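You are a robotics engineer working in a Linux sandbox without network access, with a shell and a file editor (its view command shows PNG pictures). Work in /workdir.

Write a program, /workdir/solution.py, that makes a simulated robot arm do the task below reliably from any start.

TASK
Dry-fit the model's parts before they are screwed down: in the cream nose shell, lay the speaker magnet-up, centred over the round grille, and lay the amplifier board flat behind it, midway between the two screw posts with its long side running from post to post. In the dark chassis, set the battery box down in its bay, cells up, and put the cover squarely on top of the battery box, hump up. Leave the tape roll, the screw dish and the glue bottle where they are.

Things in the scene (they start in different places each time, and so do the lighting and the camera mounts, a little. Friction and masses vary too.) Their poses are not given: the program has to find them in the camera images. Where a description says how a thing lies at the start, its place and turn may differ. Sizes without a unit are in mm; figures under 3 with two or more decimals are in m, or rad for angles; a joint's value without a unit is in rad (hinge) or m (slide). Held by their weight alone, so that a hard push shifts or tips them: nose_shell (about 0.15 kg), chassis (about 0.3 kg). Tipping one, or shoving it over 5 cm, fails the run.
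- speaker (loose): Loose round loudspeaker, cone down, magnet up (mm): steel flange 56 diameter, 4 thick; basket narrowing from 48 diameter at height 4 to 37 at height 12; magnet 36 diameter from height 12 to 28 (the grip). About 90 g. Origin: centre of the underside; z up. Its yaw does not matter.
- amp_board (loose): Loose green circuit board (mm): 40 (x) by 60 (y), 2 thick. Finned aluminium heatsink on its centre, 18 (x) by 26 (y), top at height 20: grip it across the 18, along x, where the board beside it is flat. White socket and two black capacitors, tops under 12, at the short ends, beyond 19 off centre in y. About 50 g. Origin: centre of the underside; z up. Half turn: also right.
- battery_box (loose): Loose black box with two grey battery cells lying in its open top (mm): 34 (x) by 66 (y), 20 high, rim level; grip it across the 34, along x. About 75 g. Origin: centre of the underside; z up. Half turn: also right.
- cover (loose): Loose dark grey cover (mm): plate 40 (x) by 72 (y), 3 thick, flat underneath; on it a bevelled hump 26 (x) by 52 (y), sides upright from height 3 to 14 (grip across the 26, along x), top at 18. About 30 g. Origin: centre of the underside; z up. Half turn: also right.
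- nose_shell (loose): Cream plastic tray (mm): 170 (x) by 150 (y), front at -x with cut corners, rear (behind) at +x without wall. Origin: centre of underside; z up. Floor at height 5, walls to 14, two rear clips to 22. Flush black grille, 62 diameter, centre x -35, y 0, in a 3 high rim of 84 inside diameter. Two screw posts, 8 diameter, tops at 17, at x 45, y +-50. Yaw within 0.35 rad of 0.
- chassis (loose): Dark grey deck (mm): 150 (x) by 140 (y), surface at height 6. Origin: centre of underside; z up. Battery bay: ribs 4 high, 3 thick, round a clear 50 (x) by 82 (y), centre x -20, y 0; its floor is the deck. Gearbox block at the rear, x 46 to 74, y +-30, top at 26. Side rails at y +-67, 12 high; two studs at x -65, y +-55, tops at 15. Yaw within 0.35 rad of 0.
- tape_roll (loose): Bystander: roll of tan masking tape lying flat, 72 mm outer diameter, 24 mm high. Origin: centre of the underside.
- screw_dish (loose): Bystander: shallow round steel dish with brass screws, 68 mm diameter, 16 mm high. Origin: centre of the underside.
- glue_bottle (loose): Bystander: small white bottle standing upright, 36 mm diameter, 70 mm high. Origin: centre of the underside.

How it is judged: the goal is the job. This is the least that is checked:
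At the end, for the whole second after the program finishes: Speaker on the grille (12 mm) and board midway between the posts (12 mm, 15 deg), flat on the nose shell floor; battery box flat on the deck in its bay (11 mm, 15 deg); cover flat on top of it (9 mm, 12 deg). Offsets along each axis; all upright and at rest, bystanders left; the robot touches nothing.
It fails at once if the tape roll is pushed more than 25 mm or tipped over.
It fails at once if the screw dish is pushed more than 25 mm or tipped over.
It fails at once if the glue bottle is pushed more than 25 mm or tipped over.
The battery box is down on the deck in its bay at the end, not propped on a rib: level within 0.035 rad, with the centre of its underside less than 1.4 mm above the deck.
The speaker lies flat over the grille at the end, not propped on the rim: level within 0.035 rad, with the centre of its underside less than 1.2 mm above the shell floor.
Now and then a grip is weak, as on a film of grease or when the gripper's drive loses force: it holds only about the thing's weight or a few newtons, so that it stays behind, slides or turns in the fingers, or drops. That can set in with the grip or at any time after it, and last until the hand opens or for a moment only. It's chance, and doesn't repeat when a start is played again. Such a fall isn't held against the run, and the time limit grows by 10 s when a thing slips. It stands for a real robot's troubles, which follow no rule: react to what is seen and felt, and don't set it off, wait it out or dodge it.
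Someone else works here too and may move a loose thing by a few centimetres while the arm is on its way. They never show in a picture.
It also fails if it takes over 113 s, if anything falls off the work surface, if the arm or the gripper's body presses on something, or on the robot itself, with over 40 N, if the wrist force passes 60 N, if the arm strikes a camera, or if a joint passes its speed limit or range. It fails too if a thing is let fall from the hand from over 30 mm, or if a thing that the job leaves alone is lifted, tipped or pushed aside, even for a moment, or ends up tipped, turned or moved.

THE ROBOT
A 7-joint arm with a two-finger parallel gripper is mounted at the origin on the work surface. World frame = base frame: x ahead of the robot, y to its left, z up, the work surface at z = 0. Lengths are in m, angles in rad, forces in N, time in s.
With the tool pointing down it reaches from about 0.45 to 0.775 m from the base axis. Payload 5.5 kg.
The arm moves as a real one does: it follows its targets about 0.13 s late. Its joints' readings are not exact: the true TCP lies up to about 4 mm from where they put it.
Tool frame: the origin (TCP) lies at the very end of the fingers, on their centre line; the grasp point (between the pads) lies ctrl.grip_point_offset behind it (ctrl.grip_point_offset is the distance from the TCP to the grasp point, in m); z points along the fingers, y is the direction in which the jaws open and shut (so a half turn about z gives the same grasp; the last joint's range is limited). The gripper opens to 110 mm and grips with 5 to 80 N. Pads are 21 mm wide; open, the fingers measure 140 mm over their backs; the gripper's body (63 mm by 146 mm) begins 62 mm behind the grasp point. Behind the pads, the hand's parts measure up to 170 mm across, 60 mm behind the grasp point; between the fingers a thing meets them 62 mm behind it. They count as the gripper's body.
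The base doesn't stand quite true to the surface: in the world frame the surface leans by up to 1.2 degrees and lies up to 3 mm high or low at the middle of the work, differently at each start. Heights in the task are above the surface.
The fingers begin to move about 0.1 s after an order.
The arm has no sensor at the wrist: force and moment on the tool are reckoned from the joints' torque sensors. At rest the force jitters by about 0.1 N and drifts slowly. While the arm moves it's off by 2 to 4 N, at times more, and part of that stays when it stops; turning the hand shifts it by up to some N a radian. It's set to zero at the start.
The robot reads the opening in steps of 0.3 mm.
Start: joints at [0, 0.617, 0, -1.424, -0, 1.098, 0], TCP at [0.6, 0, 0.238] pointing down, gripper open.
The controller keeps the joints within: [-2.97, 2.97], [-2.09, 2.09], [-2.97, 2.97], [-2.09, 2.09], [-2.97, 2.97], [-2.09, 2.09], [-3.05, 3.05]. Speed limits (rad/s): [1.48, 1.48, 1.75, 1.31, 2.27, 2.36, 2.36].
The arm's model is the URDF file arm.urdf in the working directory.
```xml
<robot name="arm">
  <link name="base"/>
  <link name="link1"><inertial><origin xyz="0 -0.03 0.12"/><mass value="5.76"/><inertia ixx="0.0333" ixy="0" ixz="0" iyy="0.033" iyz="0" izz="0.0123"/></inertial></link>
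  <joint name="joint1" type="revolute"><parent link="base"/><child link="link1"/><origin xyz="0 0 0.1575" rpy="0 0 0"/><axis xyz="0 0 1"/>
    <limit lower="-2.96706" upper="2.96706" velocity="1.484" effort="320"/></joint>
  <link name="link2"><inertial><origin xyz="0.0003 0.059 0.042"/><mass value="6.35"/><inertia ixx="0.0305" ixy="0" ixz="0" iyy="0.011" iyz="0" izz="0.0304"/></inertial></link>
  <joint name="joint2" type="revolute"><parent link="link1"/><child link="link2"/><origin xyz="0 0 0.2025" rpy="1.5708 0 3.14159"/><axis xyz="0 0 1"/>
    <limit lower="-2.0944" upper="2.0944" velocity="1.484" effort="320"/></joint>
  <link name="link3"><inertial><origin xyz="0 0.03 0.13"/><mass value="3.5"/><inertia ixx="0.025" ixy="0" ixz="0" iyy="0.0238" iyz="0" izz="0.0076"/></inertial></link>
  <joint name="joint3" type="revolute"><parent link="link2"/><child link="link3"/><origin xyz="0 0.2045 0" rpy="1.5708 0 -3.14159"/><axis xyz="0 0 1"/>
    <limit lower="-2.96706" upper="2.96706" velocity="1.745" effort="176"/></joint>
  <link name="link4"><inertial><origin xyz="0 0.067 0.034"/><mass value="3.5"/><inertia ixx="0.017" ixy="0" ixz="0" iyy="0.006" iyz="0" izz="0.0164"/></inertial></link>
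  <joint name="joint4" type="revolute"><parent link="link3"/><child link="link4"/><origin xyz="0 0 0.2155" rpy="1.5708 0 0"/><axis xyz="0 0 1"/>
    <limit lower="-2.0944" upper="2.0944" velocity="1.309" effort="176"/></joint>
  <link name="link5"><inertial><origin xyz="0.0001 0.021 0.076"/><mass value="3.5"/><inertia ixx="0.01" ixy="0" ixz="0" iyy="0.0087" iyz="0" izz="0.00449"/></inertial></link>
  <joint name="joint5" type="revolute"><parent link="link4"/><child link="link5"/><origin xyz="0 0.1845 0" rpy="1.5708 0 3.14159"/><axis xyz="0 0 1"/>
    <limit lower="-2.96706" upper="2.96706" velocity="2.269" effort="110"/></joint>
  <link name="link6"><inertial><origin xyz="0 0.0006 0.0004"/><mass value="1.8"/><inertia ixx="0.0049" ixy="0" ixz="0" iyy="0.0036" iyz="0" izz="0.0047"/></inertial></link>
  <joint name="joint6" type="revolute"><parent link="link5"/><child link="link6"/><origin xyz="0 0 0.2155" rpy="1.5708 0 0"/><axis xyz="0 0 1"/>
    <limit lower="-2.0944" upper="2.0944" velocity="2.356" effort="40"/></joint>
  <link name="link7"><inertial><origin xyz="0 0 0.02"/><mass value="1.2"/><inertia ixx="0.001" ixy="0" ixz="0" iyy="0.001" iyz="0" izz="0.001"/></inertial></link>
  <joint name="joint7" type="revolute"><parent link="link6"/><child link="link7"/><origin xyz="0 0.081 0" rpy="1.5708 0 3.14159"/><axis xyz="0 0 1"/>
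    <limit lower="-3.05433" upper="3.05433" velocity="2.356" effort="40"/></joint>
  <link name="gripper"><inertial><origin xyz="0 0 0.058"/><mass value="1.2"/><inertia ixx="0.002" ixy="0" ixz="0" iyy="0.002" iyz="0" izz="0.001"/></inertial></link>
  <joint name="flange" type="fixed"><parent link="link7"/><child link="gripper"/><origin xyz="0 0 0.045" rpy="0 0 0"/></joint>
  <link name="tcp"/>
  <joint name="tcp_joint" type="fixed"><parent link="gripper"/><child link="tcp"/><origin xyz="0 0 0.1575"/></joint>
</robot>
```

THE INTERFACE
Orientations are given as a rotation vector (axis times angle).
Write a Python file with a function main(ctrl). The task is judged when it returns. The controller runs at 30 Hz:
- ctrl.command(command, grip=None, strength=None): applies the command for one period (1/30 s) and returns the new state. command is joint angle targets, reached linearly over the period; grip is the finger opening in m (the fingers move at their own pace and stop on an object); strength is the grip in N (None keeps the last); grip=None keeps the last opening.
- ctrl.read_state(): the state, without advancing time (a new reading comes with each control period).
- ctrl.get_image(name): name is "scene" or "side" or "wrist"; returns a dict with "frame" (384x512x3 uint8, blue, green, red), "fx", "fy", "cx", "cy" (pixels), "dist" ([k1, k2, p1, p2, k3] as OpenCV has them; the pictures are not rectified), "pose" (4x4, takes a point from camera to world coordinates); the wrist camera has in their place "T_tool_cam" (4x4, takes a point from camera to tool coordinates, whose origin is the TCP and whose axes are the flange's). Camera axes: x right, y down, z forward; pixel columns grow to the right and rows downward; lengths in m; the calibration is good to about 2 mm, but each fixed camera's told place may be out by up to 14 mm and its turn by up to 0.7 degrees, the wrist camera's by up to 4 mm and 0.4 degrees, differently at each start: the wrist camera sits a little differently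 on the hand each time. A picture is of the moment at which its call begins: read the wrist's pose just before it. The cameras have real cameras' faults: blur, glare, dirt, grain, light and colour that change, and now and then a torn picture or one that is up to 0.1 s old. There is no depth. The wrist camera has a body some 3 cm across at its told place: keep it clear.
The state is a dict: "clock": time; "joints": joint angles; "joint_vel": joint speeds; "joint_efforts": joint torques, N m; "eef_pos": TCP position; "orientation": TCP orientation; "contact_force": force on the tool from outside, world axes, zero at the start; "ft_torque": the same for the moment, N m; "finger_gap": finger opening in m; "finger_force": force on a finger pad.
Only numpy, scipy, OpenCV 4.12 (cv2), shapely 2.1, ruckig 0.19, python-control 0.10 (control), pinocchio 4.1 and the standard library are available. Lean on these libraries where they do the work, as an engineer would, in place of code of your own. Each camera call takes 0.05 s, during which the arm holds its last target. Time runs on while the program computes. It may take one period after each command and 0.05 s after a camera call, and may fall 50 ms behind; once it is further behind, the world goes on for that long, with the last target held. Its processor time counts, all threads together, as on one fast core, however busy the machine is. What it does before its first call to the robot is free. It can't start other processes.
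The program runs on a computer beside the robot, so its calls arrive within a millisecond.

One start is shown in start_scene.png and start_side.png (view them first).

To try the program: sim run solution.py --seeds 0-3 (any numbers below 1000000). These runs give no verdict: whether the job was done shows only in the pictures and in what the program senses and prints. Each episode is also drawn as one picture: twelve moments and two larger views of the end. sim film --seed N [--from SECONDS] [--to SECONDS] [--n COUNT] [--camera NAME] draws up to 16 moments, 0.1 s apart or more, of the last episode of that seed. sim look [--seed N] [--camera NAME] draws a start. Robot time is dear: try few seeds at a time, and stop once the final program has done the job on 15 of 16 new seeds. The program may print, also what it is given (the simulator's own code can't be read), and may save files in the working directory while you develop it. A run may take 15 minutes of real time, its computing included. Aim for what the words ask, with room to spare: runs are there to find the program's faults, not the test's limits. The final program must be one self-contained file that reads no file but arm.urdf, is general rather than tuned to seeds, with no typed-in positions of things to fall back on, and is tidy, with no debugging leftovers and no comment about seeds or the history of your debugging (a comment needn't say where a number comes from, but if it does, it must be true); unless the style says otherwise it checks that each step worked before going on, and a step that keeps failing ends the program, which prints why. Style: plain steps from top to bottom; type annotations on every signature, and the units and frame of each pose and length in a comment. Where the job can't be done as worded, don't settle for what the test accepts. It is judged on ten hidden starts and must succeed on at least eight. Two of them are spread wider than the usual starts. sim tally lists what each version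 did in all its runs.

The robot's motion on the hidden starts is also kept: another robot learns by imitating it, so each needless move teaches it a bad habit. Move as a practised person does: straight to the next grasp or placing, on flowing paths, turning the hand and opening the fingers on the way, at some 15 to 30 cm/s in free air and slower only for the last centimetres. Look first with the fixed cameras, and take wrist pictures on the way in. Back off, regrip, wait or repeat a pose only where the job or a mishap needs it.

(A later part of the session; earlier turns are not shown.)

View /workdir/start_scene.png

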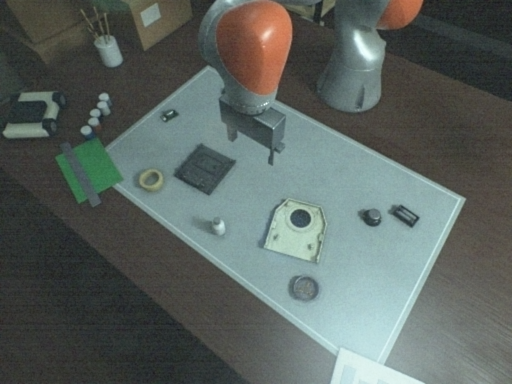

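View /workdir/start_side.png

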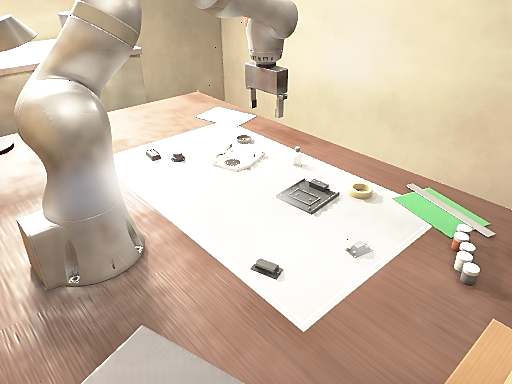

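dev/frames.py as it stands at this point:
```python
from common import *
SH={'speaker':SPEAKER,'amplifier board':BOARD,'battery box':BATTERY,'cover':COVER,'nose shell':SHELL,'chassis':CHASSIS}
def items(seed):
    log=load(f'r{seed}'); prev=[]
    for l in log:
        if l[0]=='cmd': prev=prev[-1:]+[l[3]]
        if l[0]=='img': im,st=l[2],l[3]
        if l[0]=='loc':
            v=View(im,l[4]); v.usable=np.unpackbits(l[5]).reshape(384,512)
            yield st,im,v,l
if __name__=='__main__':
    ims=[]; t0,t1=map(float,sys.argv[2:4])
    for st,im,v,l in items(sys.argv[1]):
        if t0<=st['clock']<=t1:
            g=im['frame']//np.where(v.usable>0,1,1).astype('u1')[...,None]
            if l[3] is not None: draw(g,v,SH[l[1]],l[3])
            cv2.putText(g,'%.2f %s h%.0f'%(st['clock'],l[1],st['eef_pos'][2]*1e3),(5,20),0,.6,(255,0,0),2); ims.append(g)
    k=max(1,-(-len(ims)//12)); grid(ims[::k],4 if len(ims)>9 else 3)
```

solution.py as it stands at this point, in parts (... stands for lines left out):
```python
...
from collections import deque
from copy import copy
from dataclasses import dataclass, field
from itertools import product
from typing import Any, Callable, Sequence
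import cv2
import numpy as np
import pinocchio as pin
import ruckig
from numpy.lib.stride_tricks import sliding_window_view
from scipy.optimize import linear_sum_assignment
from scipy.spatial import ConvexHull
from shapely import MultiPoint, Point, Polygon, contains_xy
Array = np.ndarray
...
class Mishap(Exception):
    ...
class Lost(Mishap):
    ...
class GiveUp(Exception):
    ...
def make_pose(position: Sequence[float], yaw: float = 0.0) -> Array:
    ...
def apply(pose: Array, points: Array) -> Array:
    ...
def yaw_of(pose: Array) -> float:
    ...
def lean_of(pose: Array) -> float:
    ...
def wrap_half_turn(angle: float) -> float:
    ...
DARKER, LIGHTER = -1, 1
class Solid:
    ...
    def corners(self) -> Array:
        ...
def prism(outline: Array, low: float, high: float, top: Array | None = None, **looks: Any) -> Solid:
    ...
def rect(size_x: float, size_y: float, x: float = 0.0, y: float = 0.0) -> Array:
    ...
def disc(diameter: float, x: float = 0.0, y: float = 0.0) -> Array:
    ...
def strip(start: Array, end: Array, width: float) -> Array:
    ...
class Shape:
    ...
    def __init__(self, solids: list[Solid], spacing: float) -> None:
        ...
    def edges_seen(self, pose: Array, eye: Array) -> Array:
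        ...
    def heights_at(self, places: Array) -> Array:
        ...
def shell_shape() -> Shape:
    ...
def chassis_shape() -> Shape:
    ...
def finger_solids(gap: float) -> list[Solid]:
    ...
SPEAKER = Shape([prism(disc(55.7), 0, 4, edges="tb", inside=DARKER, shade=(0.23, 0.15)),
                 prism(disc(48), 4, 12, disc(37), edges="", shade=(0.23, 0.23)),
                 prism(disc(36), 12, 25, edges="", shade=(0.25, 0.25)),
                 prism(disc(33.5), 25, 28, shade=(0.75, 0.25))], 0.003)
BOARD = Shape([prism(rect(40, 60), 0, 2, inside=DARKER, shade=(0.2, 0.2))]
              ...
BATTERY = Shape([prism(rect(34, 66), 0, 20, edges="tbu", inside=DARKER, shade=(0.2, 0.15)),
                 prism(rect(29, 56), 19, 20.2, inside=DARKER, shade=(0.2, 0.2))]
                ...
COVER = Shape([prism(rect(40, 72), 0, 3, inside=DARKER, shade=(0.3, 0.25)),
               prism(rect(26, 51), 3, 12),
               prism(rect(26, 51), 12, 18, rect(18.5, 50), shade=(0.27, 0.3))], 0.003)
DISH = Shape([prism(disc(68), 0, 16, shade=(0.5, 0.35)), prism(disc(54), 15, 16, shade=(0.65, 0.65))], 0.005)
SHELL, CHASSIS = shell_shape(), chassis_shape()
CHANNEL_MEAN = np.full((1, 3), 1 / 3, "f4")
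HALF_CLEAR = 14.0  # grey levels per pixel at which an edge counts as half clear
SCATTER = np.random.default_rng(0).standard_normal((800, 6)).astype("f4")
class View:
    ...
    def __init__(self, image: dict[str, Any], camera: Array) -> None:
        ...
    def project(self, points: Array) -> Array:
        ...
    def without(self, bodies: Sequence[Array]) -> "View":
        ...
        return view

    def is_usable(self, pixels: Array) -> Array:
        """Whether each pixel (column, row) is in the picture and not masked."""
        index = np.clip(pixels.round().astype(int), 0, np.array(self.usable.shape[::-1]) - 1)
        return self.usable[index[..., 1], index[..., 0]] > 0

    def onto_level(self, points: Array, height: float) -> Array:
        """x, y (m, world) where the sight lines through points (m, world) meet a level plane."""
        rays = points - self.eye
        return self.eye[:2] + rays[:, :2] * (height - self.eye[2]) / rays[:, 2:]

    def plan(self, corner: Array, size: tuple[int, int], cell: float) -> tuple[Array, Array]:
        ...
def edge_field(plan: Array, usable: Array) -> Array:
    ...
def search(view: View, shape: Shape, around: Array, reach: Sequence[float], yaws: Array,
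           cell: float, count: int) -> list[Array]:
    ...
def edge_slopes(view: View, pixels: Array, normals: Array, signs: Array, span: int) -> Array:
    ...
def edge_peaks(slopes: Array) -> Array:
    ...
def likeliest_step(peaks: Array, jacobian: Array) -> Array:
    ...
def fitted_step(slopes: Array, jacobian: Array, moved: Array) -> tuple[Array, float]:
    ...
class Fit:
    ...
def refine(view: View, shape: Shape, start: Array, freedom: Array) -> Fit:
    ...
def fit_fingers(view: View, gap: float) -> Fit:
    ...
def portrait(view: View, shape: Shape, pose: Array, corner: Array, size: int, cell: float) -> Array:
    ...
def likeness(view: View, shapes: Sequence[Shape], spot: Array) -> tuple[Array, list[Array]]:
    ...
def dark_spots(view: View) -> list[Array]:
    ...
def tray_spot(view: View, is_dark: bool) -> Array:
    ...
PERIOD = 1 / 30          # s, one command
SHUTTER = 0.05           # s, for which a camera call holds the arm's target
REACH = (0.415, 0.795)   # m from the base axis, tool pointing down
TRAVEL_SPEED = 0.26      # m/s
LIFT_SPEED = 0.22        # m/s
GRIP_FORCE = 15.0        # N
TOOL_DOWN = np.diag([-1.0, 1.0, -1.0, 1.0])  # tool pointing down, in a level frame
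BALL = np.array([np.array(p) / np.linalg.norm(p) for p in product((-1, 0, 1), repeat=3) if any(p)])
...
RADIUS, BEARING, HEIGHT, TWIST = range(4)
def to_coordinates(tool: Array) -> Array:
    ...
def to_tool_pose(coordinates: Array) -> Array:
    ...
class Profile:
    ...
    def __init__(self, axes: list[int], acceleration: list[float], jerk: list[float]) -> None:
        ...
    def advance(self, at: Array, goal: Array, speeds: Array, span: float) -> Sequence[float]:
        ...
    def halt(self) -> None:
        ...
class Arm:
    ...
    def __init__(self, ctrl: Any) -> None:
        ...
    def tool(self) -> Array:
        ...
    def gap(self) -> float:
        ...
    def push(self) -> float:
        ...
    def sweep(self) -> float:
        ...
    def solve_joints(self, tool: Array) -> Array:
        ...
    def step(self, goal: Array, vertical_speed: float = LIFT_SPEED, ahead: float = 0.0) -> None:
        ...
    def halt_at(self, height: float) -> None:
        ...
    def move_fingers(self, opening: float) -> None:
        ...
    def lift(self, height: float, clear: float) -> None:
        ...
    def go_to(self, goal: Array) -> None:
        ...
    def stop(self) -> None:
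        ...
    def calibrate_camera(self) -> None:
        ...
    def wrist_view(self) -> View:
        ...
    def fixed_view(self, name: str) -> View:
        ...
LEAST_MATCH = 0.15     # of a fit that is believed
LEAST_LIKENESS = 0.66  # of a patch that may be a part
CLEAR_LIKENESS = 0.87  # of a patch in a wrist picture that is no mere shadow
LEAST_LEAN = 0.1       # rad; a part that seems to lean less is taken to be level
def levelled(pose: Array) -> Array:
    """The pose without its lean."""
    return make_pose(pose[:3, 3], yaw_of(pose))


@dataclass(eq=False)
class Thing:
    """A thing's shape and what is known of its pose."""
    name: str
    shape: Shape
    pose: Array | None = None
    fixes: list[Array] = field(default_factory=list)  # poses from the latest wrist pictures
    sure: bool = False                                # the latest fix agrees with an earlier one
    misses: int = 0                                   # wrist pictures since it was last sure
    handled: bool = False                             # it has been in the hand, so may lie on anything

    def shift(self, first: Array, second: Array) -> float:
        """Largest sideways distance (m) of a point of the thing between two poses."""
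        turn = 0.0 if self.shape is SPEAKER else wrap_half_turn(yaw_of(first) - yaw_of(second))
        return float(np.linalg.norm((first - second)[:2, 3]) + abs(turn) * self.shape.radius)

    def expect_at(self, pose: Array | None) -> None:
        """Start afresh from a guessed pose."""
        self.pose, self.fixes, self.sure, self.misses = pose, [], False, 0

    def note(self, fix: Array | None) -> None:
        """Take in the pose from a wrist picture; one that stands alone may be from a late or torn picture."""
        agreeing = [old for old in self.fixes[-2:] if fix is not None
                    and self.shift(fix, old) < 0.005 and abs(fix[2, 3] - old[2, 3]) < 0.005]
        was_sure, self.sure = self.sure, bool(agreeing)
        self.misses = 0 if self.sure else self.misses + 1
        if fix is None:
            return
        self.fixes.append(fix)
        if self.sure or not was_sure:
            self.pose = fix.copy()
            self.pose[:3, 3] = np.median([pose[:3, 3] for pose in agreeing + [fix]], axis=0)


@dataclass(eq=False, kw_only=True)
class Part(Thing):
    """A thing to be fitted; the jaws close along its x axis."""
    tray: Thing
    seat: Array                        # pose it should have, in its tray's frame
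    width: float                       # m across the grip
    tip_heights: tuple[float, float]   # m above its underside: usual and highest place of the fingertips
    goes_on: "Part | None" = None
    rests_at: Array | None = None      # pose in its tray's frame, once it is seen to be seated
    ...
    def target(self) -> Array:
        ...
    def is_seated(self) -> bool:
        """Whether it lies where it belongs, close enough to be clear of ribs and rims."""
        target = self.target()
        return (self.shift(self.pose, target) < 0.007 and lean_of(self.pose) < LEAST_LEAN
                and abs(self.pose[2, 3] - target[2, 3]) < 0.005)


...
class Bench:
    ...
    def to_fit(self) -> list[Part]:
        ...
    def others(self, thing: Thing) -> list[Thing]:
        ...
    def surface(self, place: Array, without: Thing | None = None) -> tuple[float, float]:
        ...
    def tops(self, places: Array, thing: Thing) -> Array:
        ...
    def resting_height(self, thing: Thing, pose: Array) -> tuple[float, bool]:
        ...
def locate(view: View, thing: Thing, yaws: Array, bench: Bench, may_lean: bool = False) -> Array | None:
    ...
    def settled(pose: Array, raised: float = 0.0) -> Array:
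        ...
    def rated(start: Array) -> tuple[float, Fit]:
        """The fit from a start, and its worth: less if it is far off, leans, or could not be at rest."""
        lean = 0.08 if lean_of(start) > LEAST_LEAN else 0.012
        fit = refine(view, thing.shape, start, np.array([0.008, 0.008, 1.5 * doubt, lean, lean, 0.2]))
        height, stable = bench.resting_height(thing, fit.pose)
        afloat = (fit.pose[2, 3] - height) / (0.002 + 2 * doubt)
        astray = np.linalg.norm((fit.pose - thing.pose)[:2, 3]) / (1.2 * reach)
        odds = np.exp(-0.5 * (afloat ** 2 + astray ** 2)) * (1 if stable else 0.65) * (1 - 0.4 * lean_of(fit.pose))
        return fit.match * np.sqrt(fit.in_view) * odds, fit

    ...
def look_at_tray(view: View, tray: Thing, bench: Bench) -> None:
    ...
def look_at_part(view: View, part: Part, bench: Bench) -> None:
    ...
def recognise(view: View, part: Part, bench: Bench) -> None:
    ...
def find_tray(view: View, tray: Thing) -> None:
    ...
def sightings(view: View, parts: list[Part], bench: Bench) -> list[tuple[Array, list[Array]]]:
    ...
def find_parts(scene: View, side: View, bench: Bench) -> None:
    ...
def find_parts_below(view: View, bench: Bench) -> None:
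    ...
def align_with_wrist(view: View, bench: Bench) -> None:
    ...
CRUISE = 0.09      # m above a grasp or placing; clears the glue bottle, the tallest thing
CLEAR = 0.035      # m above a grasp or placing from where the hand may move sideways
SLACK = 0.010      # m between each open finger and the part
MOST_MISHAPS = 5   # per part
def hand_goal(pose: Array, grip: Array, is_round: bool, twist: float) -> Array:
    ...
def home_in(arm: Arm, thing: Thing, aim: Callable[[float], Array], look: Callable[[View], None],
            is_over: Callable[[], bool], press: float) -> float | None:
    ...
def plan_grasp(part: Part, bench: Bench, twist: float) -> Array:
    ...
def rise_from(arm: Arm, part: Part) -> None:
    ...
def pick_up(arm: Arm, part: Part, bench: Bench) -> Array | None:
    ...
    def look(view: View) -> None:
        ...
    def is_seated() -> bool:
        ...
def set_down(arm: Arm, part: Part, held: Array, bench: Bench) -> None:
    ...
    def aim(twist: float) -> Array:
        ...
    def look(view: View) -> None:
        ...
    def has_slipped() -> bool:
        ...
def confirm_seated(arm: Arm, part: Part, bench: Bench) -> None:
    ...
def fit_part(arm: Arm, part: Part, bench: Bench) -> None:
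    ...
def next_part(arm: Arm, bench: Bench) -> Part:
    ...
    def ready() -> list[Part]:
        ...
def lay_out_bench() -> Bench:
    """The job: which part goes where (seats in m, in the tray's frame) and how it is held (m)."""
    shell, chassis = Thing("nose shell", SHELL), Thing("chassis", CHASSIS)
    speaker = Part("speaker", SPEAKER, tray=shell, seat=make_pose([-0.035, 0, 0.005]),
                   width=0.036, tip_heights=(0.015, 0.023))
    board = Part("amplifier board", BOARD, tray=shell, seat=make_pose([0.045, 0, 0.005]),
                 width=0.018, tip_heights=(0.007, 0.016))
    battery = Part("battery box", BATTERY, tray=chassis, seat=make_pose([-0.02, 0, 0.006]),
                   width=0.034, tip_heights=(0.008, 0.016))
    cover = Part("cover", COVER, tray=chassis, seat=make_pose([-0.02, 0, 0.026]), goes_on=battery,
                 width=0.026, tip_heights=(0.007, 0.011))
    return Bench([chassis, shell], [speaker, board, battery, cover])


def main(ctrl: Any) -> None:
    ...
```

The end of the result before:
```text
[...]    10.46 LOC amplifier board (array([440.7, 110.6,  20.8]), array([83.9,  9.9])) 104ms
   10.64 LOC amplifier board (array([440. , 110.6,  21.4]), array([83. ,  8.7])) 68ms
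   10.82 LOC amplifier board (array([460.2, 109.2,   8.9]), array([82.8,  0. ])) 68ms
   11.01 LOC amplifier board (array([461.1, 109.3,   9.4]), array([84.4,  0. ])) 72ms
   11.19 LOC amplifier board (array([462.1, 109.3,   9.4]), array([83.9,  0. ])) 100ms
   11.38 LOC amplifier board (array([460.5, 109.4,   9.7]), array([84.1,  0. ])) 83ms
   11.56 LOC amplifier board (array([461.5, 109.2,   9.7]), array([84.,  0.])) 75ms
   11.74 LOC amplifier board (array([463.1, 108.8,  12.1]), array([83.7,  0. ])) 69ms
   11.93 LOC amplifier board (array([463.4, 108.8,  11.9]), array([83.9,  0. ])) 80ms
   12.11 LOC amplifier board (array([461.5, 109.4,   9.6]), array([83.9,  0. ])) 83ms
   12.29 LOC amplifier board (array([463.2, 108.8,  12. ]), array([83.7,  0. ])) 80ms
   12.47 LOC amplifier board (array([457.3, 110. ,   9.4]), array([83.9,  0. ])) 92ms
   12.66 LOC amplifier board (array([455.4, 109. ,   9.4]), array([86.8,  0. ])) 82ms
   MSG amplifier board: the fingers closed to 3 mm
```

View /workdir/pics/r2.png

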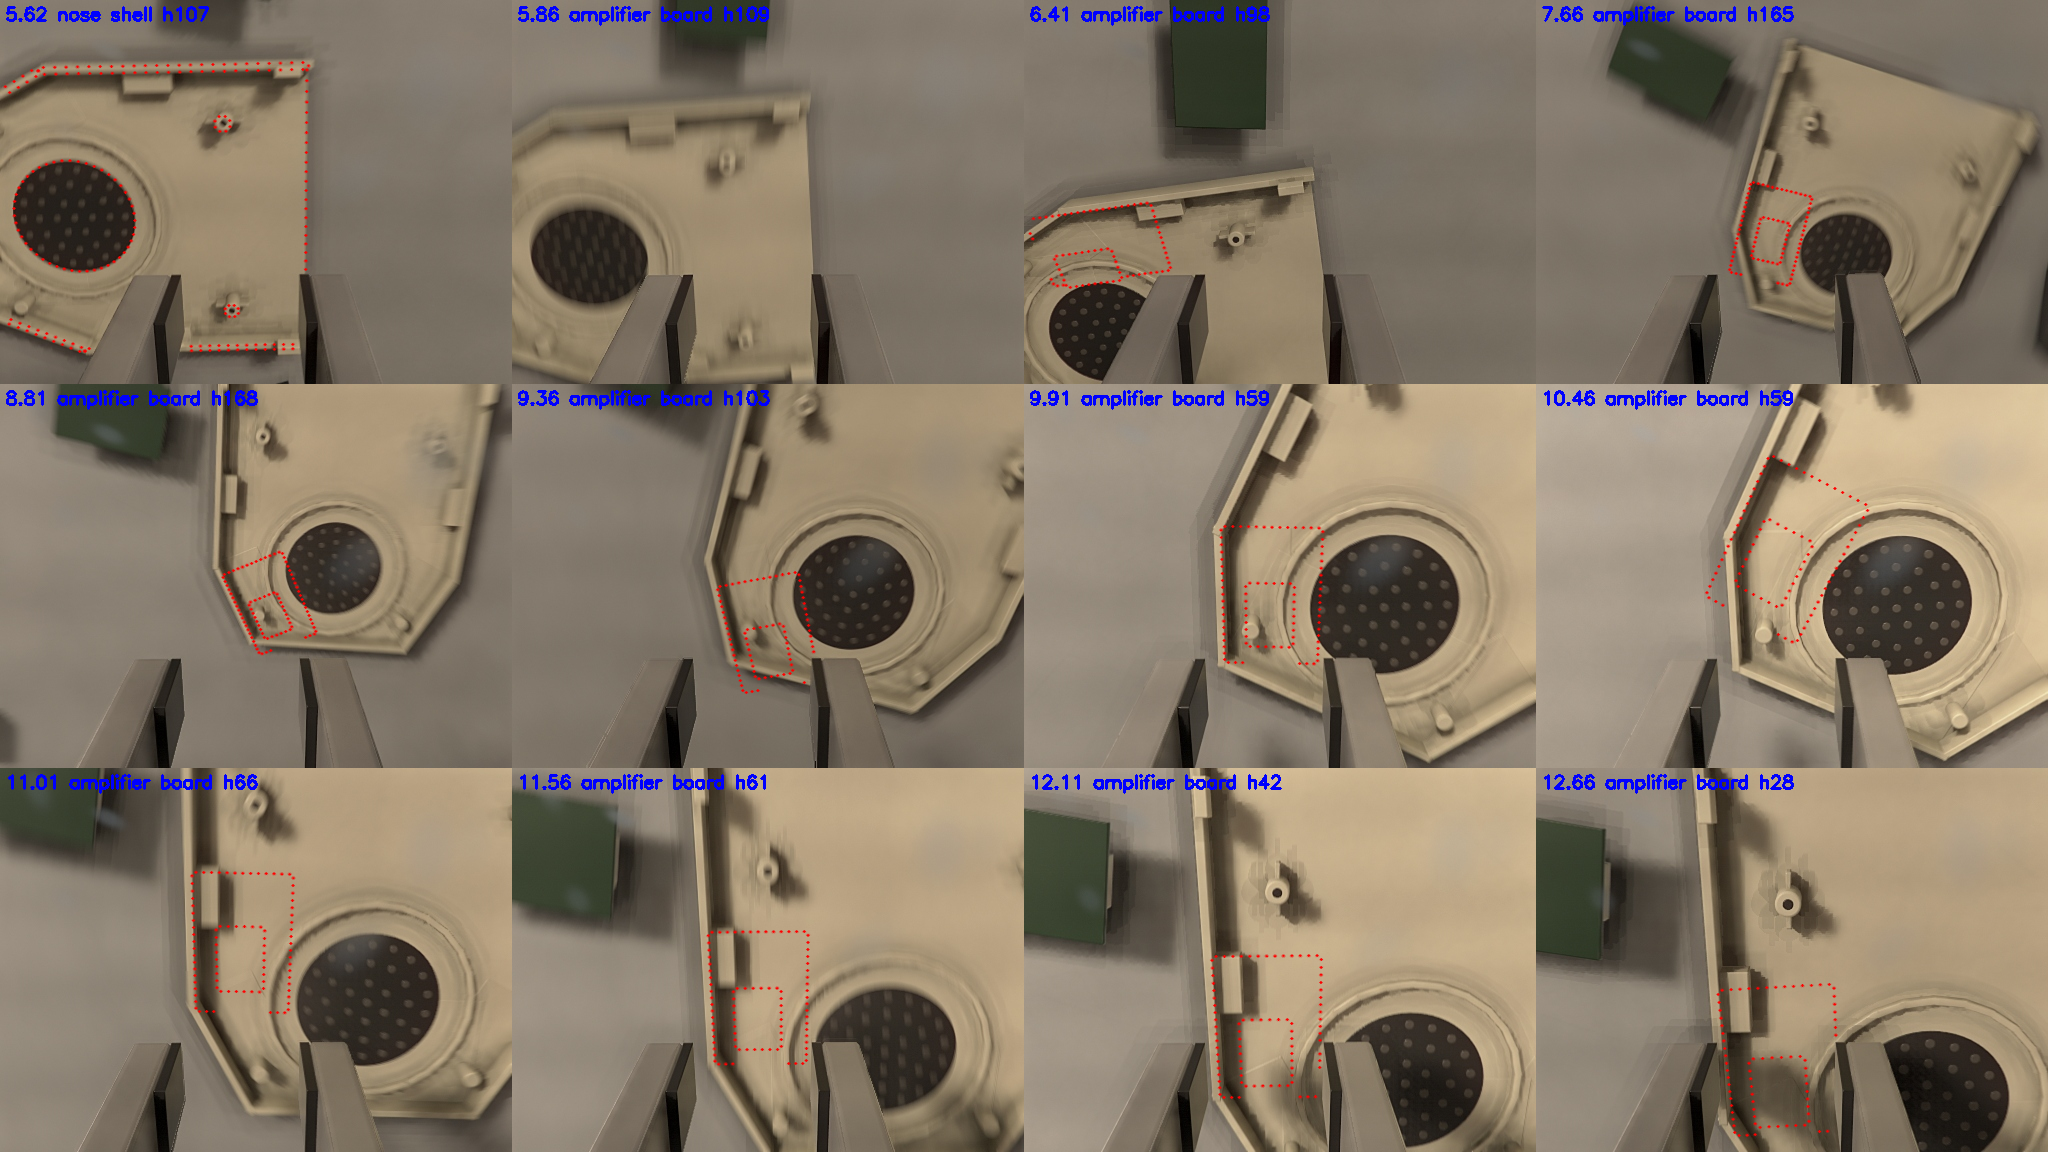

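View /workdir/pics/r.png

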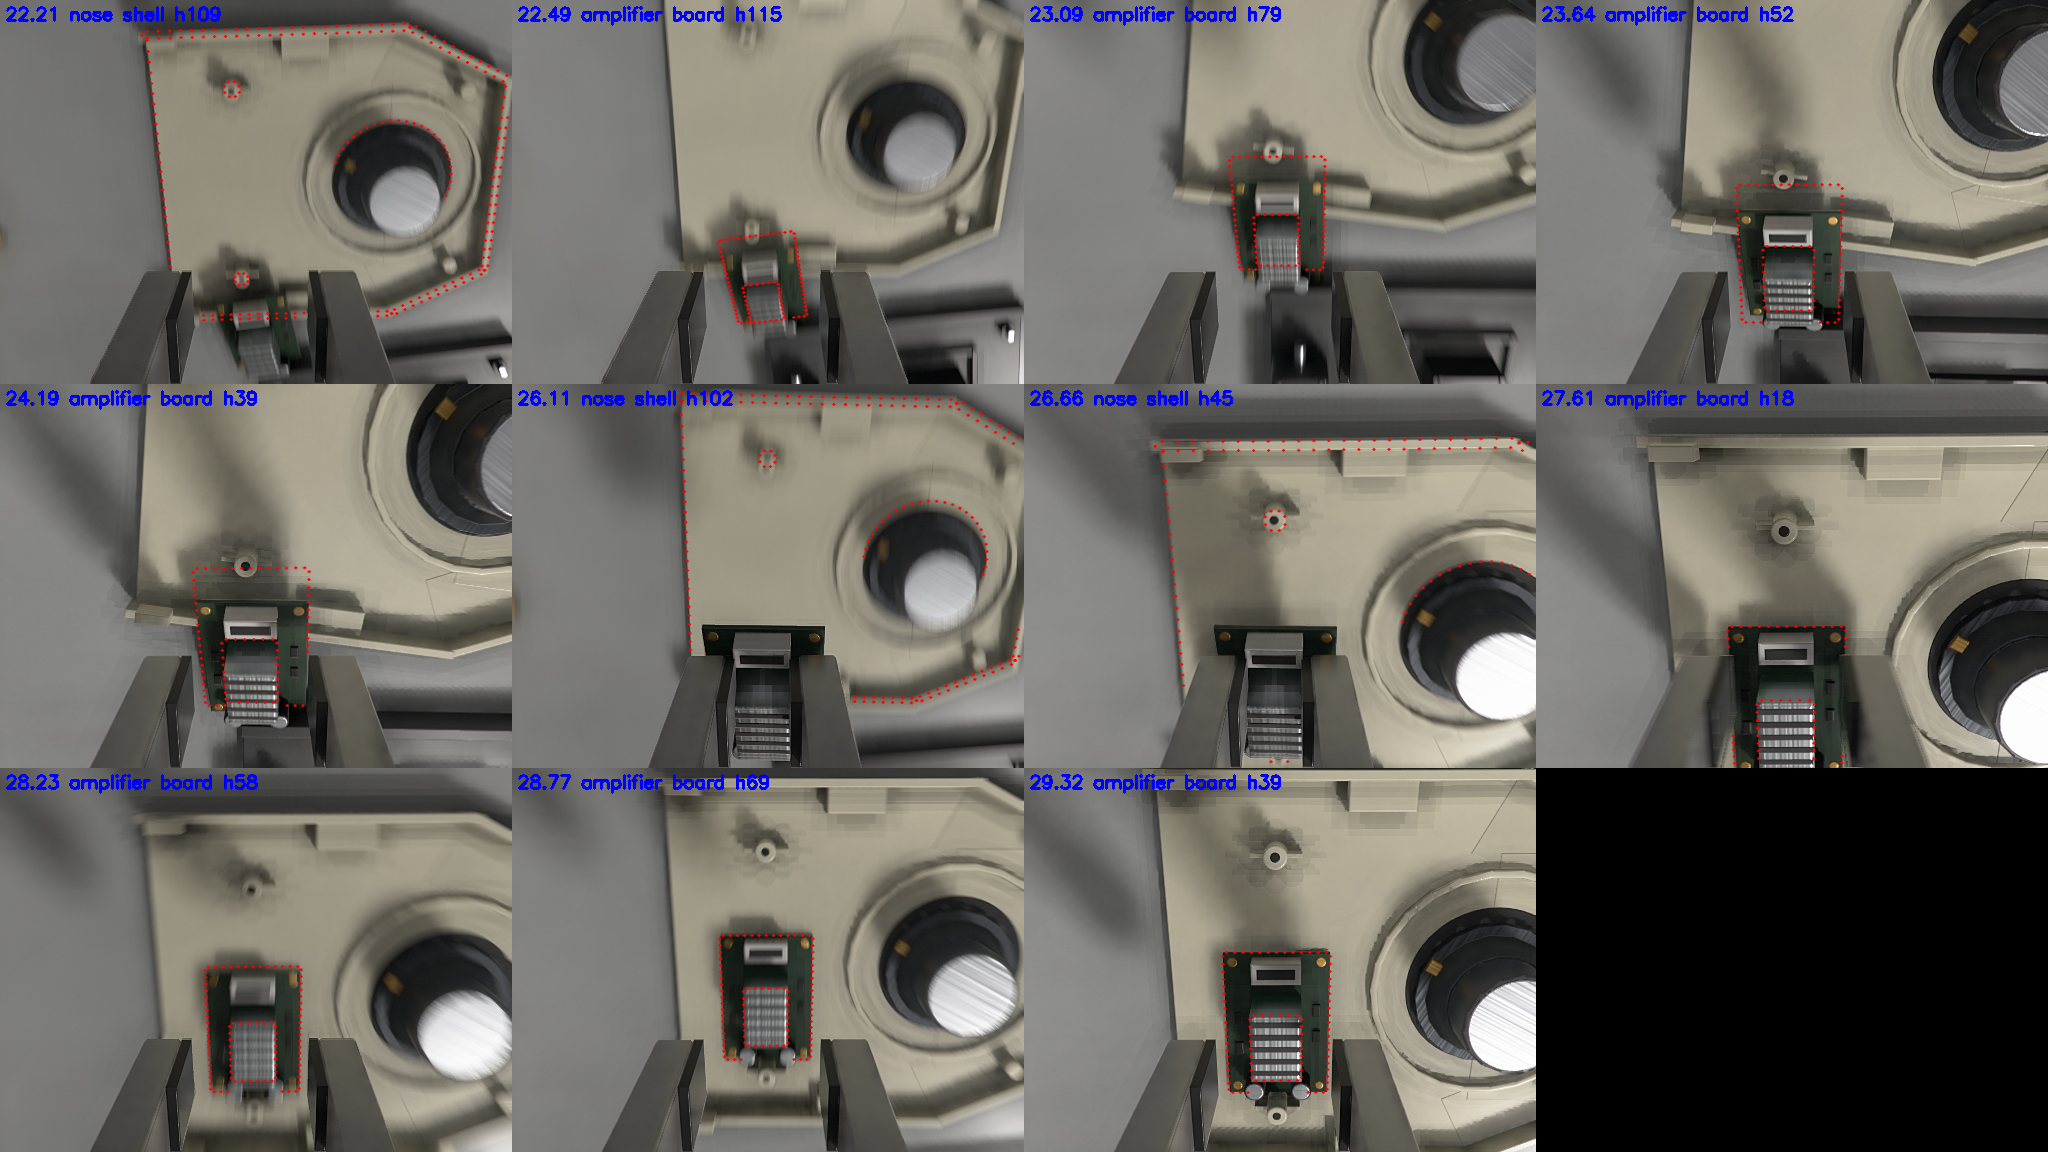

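```bash
cd /workdir && export OMP_NUM_THREADS=1 OPENBLAS_NUM_THREADS=1; cat > dev/t_m.py <<'E'
from frames import *
import itertools
def shade(v,sh,pose):
    px=v.project(apply(pose,sh.underside)); px=px[v.is_usable(px)].round().astype(int)
    return np.percentile(v.frame[px[:,1],px[:,0]].mean(axis=1),25) if len(px) else -1
for sd in sys.argv[1:]:
    rows=[]
    for st,im,v,l in items(sd):
        if l[3] is None or l[1] in('nose shell','chassis'): continue
        f=refine(v,SH[l[1]],l[3],np.array([.001,.001,.001,.01,.01,.02]))
        rows.append((l[1],bool(l[7]),st['clock'],f.match,shade(v,SH[l[1]],l[3])))
    for k,g in itertools.groupby(rows,lambda r:r[:2]):
        g=list(g); print(sd,k,'%.0f'%g[0][2],' '.join('%.2f/%.0f'%r[3:] for r in g[:14]))
E
python3 dev/t_m.py 20 21 22 23 24 25
```

```text
20 ('speaker', False) 2 0.30/25 0.44/26 0.34/26 0.32/29 0.46/28 0.41/29 0.41/31 0.43/29 0.27/18
20 ('amplifier board', False) 10 0.29/23 0.52/19 0.47/20 0.50/17 0.48/16 0.47/15 0.52/27
20 ('battery box', False) 18 0.20/45 0.38/41 0.35/39 0.37/43 0.44/42 0.46/46 0.35/72
20 ('cover', False) 25 0.17/42 0.28/47 0.31/44 0.29/37 0.30/33 0.31/32 0.26/43
21 ('amplifier board', False) 2 0.26/31 0.51/26 0.49/28 0.47/28 0.47/25 0.62/21
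21 ('speaker', False) 9 0.26/43 0.33/32 0.34/34 0.39/31 0.41/29 0.44/30 0.25/29
22 ('speaker', False) 2 0.27/23 0.50/22 0.48/22 0.43/22 0.39/23 0.41/24 0.41/31
22 ('speaker', True) 5 0.27/24 0.30/23
22 ('battery box', False) 7 0.25/33 0.36/40 0.34/36 0.30/31 0.31/27 0.33/27 0.32/29
22 ('battery box', True) 11 0.19/47 0.28/51 0.26/55 0.22/52 0.23/45 0.32/46 0.36/46 0.37/44 0.36/61 0.38/54 0.36/40 0.38/47
22 ('battery box', False) 17 0.30/50
22 ('amplifier board', False) 18 0.49/48 0.56/30 0.52/47 0.48/45 0.47/34 0.48/35
22 ('amplifier board', True) 22 0.33/38 0.29/43 0.29/47 0.35/45 0.31/46 0.30/47 0.33/40 0.33/40 0.35/39 0.36/41 0.33/45 0.31/34
22 ('amplifier board', False) 28 0.53/26 0.54/23 0.55/23
22 ('amplifier board', True) 28 0.46/40 0.52/38 0.59/25 0.55/26 0.51/28 0.57/23 0.58/22 0.55/22 0.53/22 0.50/20 0.52/20
22 ('amplifier board', False) 33 0.50/18
22 ('cover', False) 35 0.25/37 0.34/34 0.35/35 0.28/33 0.28/28 0.29/26 0.27/26
22 ('cover', True) 40 0.16/41 0.19/39
23 ('amplifier board', False) 2 0.29/44 0.30/36 0.44/35 0.46/33 0.47/32 0.47/29 0.59/29
23 ('battery box', False) 10 0.27/49 0.33/42 0.26/42 0.31/45 0.30/47 0.34/66
23 ('speaker', False) 19 0.23/40 0.40/42 0.26/39 0.39/39 0.41/38 0.43/41 0.27/33
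23 ('cover', False) 26 0.18/46 0.32/45 0.30/38 0.32/36 0.30/36 0.23/57
24 ('amplifier board', False) 2 0.31/32 0.57/27 0.53/26 0.50/29 0.50/26 0.50/23 0.50/19
24 ('amplifier board', True) 6 0.19/49 0.19/43 0.20/47 0.24/46 0.25/50 0.29/51 0.30/50 0.29/54 0.33/47 0.41/52 0.30/54 0.25/52
24 ('amplifier board', False) 11 0.48/36
24 ('speaker', False) 13 0.27/41 0.54/29 0.29/33 0.23/33 0.33/27 0.41/25 0.43/25 0.44/24 0.46/24
24 ('speaker', True) 17 0.24/33 0.34/34 0.23/32 0.27/30 0.30/33 0.33/33 0.34/35 0.31/34 0.31/32 0.31/34 0.30/35
24 ('speaker', False) 22 0.24/27
24 ('battery box', False) 25 0.16/56 0.38/48 0.41/49 0.37/54 0.42/63 0.42/67
24 ('battery box', True) 28 0.22/36 0.35/42 0.38/47 0.35/50 0.34/47 0.31/60 0.34/58 0.35/67 0.34/58 0.34/59
24 ('battery box', False) 33 0.37/67
24 ('cover', False) 35 0.22/39 0.31/44 0.25/39 0.29/31 0.29/29 0.30/31 0.27/25
24 ('cover', True) 40 0.15/61 0.15/46 0.20/60
25 ('amplifier board', False) 2 0.24/35 0.61/30 0.53/30 0.58/29 0.56/28 0.58/28 0.58/26
25 ('amplifier board', True) 6 0.27/123 0.16/110 0.20/110 0.19/113 0.27/121 0.21/113 0.17/107 0.18/102 0.17/98 0.20/98 0.19/96 0.21/104 0.24/99 0.21/94
```

```bash
cd /workdir && export OMP_NUM_THREADS=1 OPENBLAS_NUM_THREADS=1; python3 - <<'E'
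exec(open('dev/ed.py').read())
rep('''    def onto_level(''','''    def is_dark(self, points: Array) -> bool:
        """Whether the picture is much darker than the mat at a good share of some points (m, world)."""
        columns, rows = self.project(points)[self.is_usable(self.project(points))].round().astype(int).T
        limit = 0.62 * np.percentile(self.frame[::8, ::8], 95)
        return np.count_nonzero(self.frame[rows, columns].mean(axis=1) < limit) > 0.3 * len(rows)

    def onto_level(''')
rep('''        return fit.match * np.sqrt(fit.in_view) * odds, fit
''','''        if may_lean and not view.is_dark(apply(fit.pose, thing.shape.underside)):  # only a tray's edges
            odds = 0.0
        return fit.match * np.sqrt(fit.in_view) * odds, fit
''')
rep('''    goes_on: "Part | None" = None
''','''    tolerance: float = 0.007           # m that any point of it may be off its seat
    goes_on: "Part | None" = None
''')
rep("self.shift(self.pose, target) < 0.007 and","self.shift(self.pose, target) < self.tolerance and")
rep("width=0.026, tip_heights=(0.007, 0.011))","width=0.026, tip_heights=(0.007, 0.011), tolerance=0.0045)")
save()
E
cat > dev/t_h.py <<'E'
from frames import *
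# would an empty shell or chassis be taken for a fallen part?
for sd in sys.argv[1:]:
  for trayname,ks in(('nose shell',(0,1)),('chassis',(2,3))):
    I=[x for x in items(sd) if x[3][1]==trayname and x[3][3] is not None][:6]
    for k in ks:
        o=[]
        for st,im,v,l in I:
            b=lay_out_bench(); p=b.parts[k]; p.tray.pose=l[3]; b.soundings[p.tray]=l[3][:3,3]; p.handled=True; p.pose=l[3]@p.seat; p.pose[2,3]=l[3][2,3]+.005
            r=locate(v,p,np.zeros(1) if k==0 else np.arange(16)*np.pi/16,b,may_lean=True)
            o.append('-' if r is None else '%s m%.2f'%((np.linalg.inv(l[3]@p.seat)@r)[:3,3].__mul__(1e3).astype(int),refine(v,p.shape,r,np.full(6,.001)).match))
        print(sd,p.name,*o)
E
python3 dev/t_h.py 20 21 23 24 25
```

```text
20 speaker [-1  3  0] m0.32 [2 1 0] m0.33 [3 0 0] m0.33 [4 0 0] m0.37 [3 0 0] m0.35 [3 0 0] m0.33
20 amplifier board - - - - - -
20 battery box - - - - - [-17 -53   9] m0.16
20 cover [ -4   4 -17] m0.18 - - - [-15 -58 -11] m0.18 [-32 -34  -8] m0.23
21 speaker [3 2 0] m0.36 [3 2 0] m0.25 [0 3 0] m0.23 [4 0 0] m0.23 [4 0 0] m0.23 [3 0 0] m0.26
21 amplifier board [18 52  8] m0.29 - - - - -
21 amplifier board
21 amplifier board
23 speaker [3 2 0] m0.36 [ 2  3 -1] m0.25 [3 0 0] m0.21 [4 0 0] m0.22 [3 0 0] m0.26 [4 0 0] m0.23
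23 amplifier board [17 52 11] m0.26 - - - - -
23 battery box - - - - - -
23 cover [ -5   5 -19] m0.19 - [ -5   5 -19] m0.23 [ -5   4 -19] m0.25 [ -5   4 -19] m0.25 [  4   4 -21] m0.35
24 speaker [-1  3  0] m0.36 [ 3  1 -1] m0.21 [ 0 -3  0] m0.23 [-1 -3  0] m0.23 [-4  5  0] m0.26 [5 0 0] m0.23
24 amplifier board - [-52 -33   0] m0.18 [-57 -37   0] m0.19 [-57 -36   0] m0.19 - -
24 battery box [-2  3  1] m0.19 [-3 22  6] m0.33 [-8 -7  3] m0.11 - [-6 -5  0] m0.15 -
24 cover [  1   6 -18] m0.18 [ -5  -4 -20] m0.17 - - [ -5  -3 -19] m0.18 [ -5   4 -19] m0.28
25 speaker [ 3 -3  0] m0.35 [3 0 0] m0.25 [3 4 0] m0.20
25 amplifier board - - -
25 battery box [4 9 0] m0.18
25 cover [ 14  52 -13] m0.25
```

```bash
cd /workdir && export OMP_NUM_THREADS=1 OPENBLAS_NUM_THREADS=1; cat > dev/t_c.py <<'E'
from frames import *
import itertools
def grey(v,P):
    px=v.project(P); px=px[v.is_usable(px)].round().astype(int)
    return v.frame[px[:,1],px[:,0]].mean(axis=1) if len(px) else np.array([np.nan])
def light(v,sh,pose):
    top=sh.solids[-1].top; c=top.mean(0); P=np.vstack([c+(top-c)*k for k in np.arange(.1,.9,.1)])
    g=grey(v,apply(pose,P)); return np.median(g)/np.percentile(grey(v,apply(pose,sh.underside)),15)
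R={}
for sd in sys.argv[1:]:
    rows=[]; seen=set()
    for st,im,v,l in items(sd):
        if l[3] is None: continue
        seen.add(l[1])
        if l[1]=='nose shell':
            if 'speaker' not in seen: rows.append(('GRILLE',light(v,SPEAKER,l[3]@make_pose([-.035,0,.005]))))
        elif l[1]=='chassis':
            if 'cover' in seen:
                v=View(im,l[4]); v=v.without([apply(TT(st),s.corners) for s in finger_solids(st['finger_gap'])])
            elif 'battery box' in seen: rows.append(('BAY',light(v,BATTERY,l[3]@make_pose([-.02,0,.006]))))
        else: rows.append((l[1],light(v,SH[l[1]],l[3])))
        if l[1]=='cover': rows.append(('cover as battery',light(v,BATTERY,l[3]@make_pose([0,0,-.02]))))
    for k,x in rows: R.setdefault(k,{}).setdefault(sd,[]).append(x)
for k in R:
    print(k)
    for sd in R[k]: print('  ',sd,np.round(R[k][sd][:22],1))
E
python3 dev/t_c.py 1 2 1a 2a 3a 4a 20 21 22 23 24 25
cat > dev/t_h2.py <<'E'
from frames import *
# would the bare battery box be taken for the cover lying on it?
for sd in sys.argv[1:]:
    I=list(items(sd)); o=[]
    for st,im,v,l in I:
        if l[1]=='chassis' and l[3] is not None: T=l[3]
        if l[1]=='battery box' and l[3] is not None and 'T' in dir() and np.linalg.norm((T-l[3])[:2,3])<.05 and st['finger_gap']>.04:
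            b=lay_out_bench(); p=b.parts[3]; p.tray.pose=T; b.soundings[p.tray]=T[:3,3]; b.parts[2].pose=l[3]; p.handled=True; p.pose=l[3]@make_pose([0,0,.02])
            r=locate(v,p,np.arange(16)*np.pi/16,b,may_lean=True)
            o.append('-' if r is None else '%s m%.2f'%((np.linalg.inv(p.pose)@r)[:3,3].__mul__(1e3).astype(int),refine(v,p.shape,r,np.full(6,.001)).match))
    print(sd,*o)
E
python3 dev/t_h2.py 2 20 22 23 24
```

```text
GRILLE
   1 [1.  1.1 1.1 1.5 1.5 1.4 1.3]
   2 [1.1 1.  1.  1.  1.  1.  1. ]
   2a [1.1 1.  1.1 1.  1.  1. ]
   20 [1.1]
   21 [1.  1.  1.1 1.1 1.1 1.1 1.1]
   22 [1.]
   23 [1.  1.  1.  1.  1.  1.  1.1 1. ]
   24 [1.  1.1 1.2 1.1 1.1 1.1 1.1 1.1 1.2 1.1 1.1]
   25 [1.  1.1 1.2]
battery box
   1 [1.9 2.5 2.8 1.6 1.6 1.7 2.2]
   2 [2.1 2.1 2.  2.  2.1 2.1 2.1]
   1a [2.2 2.4 2.  2.4 1.7 1.7 2.7 2.3 2.4 2.2 1.7 1.6 1.7 1.6 1.9 3.  1.4 3.  2.3 2.  2.  3.9]
   20 [2.1 2.4 2.7 2.4 2.6 2.6 3. ]
   22 [3.2 2.7 3.3 3.5 3.6 3.3 3.5 2.5 2.4 2.2 2.3 2.5 2.9 3.3 3.6 3.3 3.4 3.9 3.2 3.5]
   23 [2.3 2.1 2.1 2.1 2.1 2. ]
   24 [1.8 2.2 2.2 2.2 2.2 2.2 2.8 3.7 3.7 3.5 3.1 2.4 3.  2.6 3.1 3.2 2.9]
BAY
   1 [nan nan nan nan nan nan]
   2 [nan 1.2 nan nan nan nan]
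   1a [1.1 1.1 1.2 nan nan nan nan 1.5 nan nan nan nan nan]
   20 [1.1 1.3 nan nan nan nan]
   22 [1.3 1.4 nan nan nan nan nan nan nan nan]
   23 [nan 1.3 nan nan nan nan]
   24 [1.9 2.  1.1 1.5 1.2 nan nan nan nan]
amplifier board
   1 [3.3 4.9 4.2 3.  4.  3.4 3.8]
   2 [2.2 2.5 2.5 2.7 2.7 2.7 2.  3.4]
   2a [2.4 2.5 2.5 2.6 2.7 2.6 2.4 3.5]
   20 [4.8 6.  7.5 5.8 4.3 5.2 9.3]
   21 [4.8 6.2 4.5 3.6 3.6 5.9]
   22 [5.  7.8 4.6 5.2 7.6 5.7 2.6 1.9 2.4 2.5 2.5 2.4 2.8 2.7 2.7 3.6 2.3 3.1 4.9 5.8 5.6 4.1]
   23 [3.7 5.1 4.8 3.9 3.8 3.7 5.3]
   24 [4.9 5.5 6.9 6.  5.9 6.2 7.3 3.4 3.8 4.5 4.4 4.4 4.5 3.4 3.1 3.8 3.2 3.  3.2 4.7]
   25 [3.2 4.4 3.6 3.9 3.8 5.  5.5 1.3 1.4 1.5 1.4 1.4 1.3 1.1 1.2 1.3 1.3 1.3 1.5 1.3 1.8 1.8]
speaker
   2 [2.4 2.5 2.4 2.7 2.8 2.7 3.  3. ]
   2a [2.4 2.5 2.4 2.7 2.8 2.8 3.2 3.  2.9 3.1 2.6 3.1 2.2 3.  2.4 2.9 2.9 3.  2.9 2.9 2.9 2.6]
   3a [4.  4.5 4.2 3.8 4.2 3.7 3.7 3.4 3.4 3.5 3.8 3.4 2.9 3.1 3.3 3.2 3.1 1.7 3.5 3.1 1.4 1.8]
   4a [6.  6.7 5.8 6.2 5.9 5.6 3.2 3.1 3.2 3.4 2.5 3.2 3.4 3.4 3.3 3.1 2.7 2.9 2.7 2.7 2.5 2.6]
   20 [5.1 4.7 4.7 4.3 4.4 4.2 3.9 4.1 4.3]
   21 [3.1 3.9 3.5 3.4 3.3 3.4 3.5]
   22 [6.9 7.2 7.4 6.8 7.  7.3 5.4 5.1 5.1]
   23 [4.  4.7 4.2 4.  4.  3.7 2.9]
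   24 [4.6 5.5 5.1 4.7 5.5 5.8 5.6 6.4 6.  4.8 4.5 5.2 6.2 4.6 4.8 4.5 4.9 5.1 5.1 4.6 5.4]
cover
   2 [1.4 1.4 1.3 1.4 1.3 1.3 1.3 1.3 1.3]
   20 [1.8 1.9 2.1 1.5 1.5 1.6 2.7]
   22 [2.8 3.7 3.3 2.8 2.6 2.9 3.1 2.3 2.5]
   23 [1.3 1.4 1.6 1.8 1.8 1.5]
   24 [2.7 2.3 2.3 2.8 2.9 2.9 3.2 2.7 2.5 2.3]
cover as battery
   2 [1.3 1.4 1.4 1.3 1.4 1.3 1.3 1.3 1.3]
   20 [1.6 1.4 1.6 1.6 1.4 1.7 2.7]
   22 [3.4 4.5 3.6 3.  1.4 1.6 1.5 2.7 2.6]
   23 [1.3 1.4 1.4 1.6 1.5 1.3]
   24 [3.1 2.9 3.1 1.8 1.7 2.4 2.4 2.3 2.9 2.7]
2 [ 0 13  1] m0.26
20 [ 2 10  0] m0.34
22 [ -6 -11   0] m0.20 [ -5 -11  -1] m0.19 [ -5 -11  -1] m0.19 [ -5 -11   0] m0.18 [ -5 -13   0] m0.23 [ -5 -13   0] m0.26 [ -5 -13   1] m0.28 [ -4 -12   0] m0.27 [  1 -15  -2] m0.27 [  0 -10   0] m0.23 [ -5 -14  -3] m0.26 [-1 12  0] m0.35
23 [ 0 10  0] m0.32
24 [0 9 0] m0.30 [0 8 1] m0.31 [ 3 10  1] m0.26 [ 3 10  1] m0.29 [4 9 0] m0.26 [ 3  8 -2] m0.29 [ 3  8 -1] m0.29 [ 3  8 -1] m0.28 [2 9 3] m0.26 [ 2 11  0] m0.27
```

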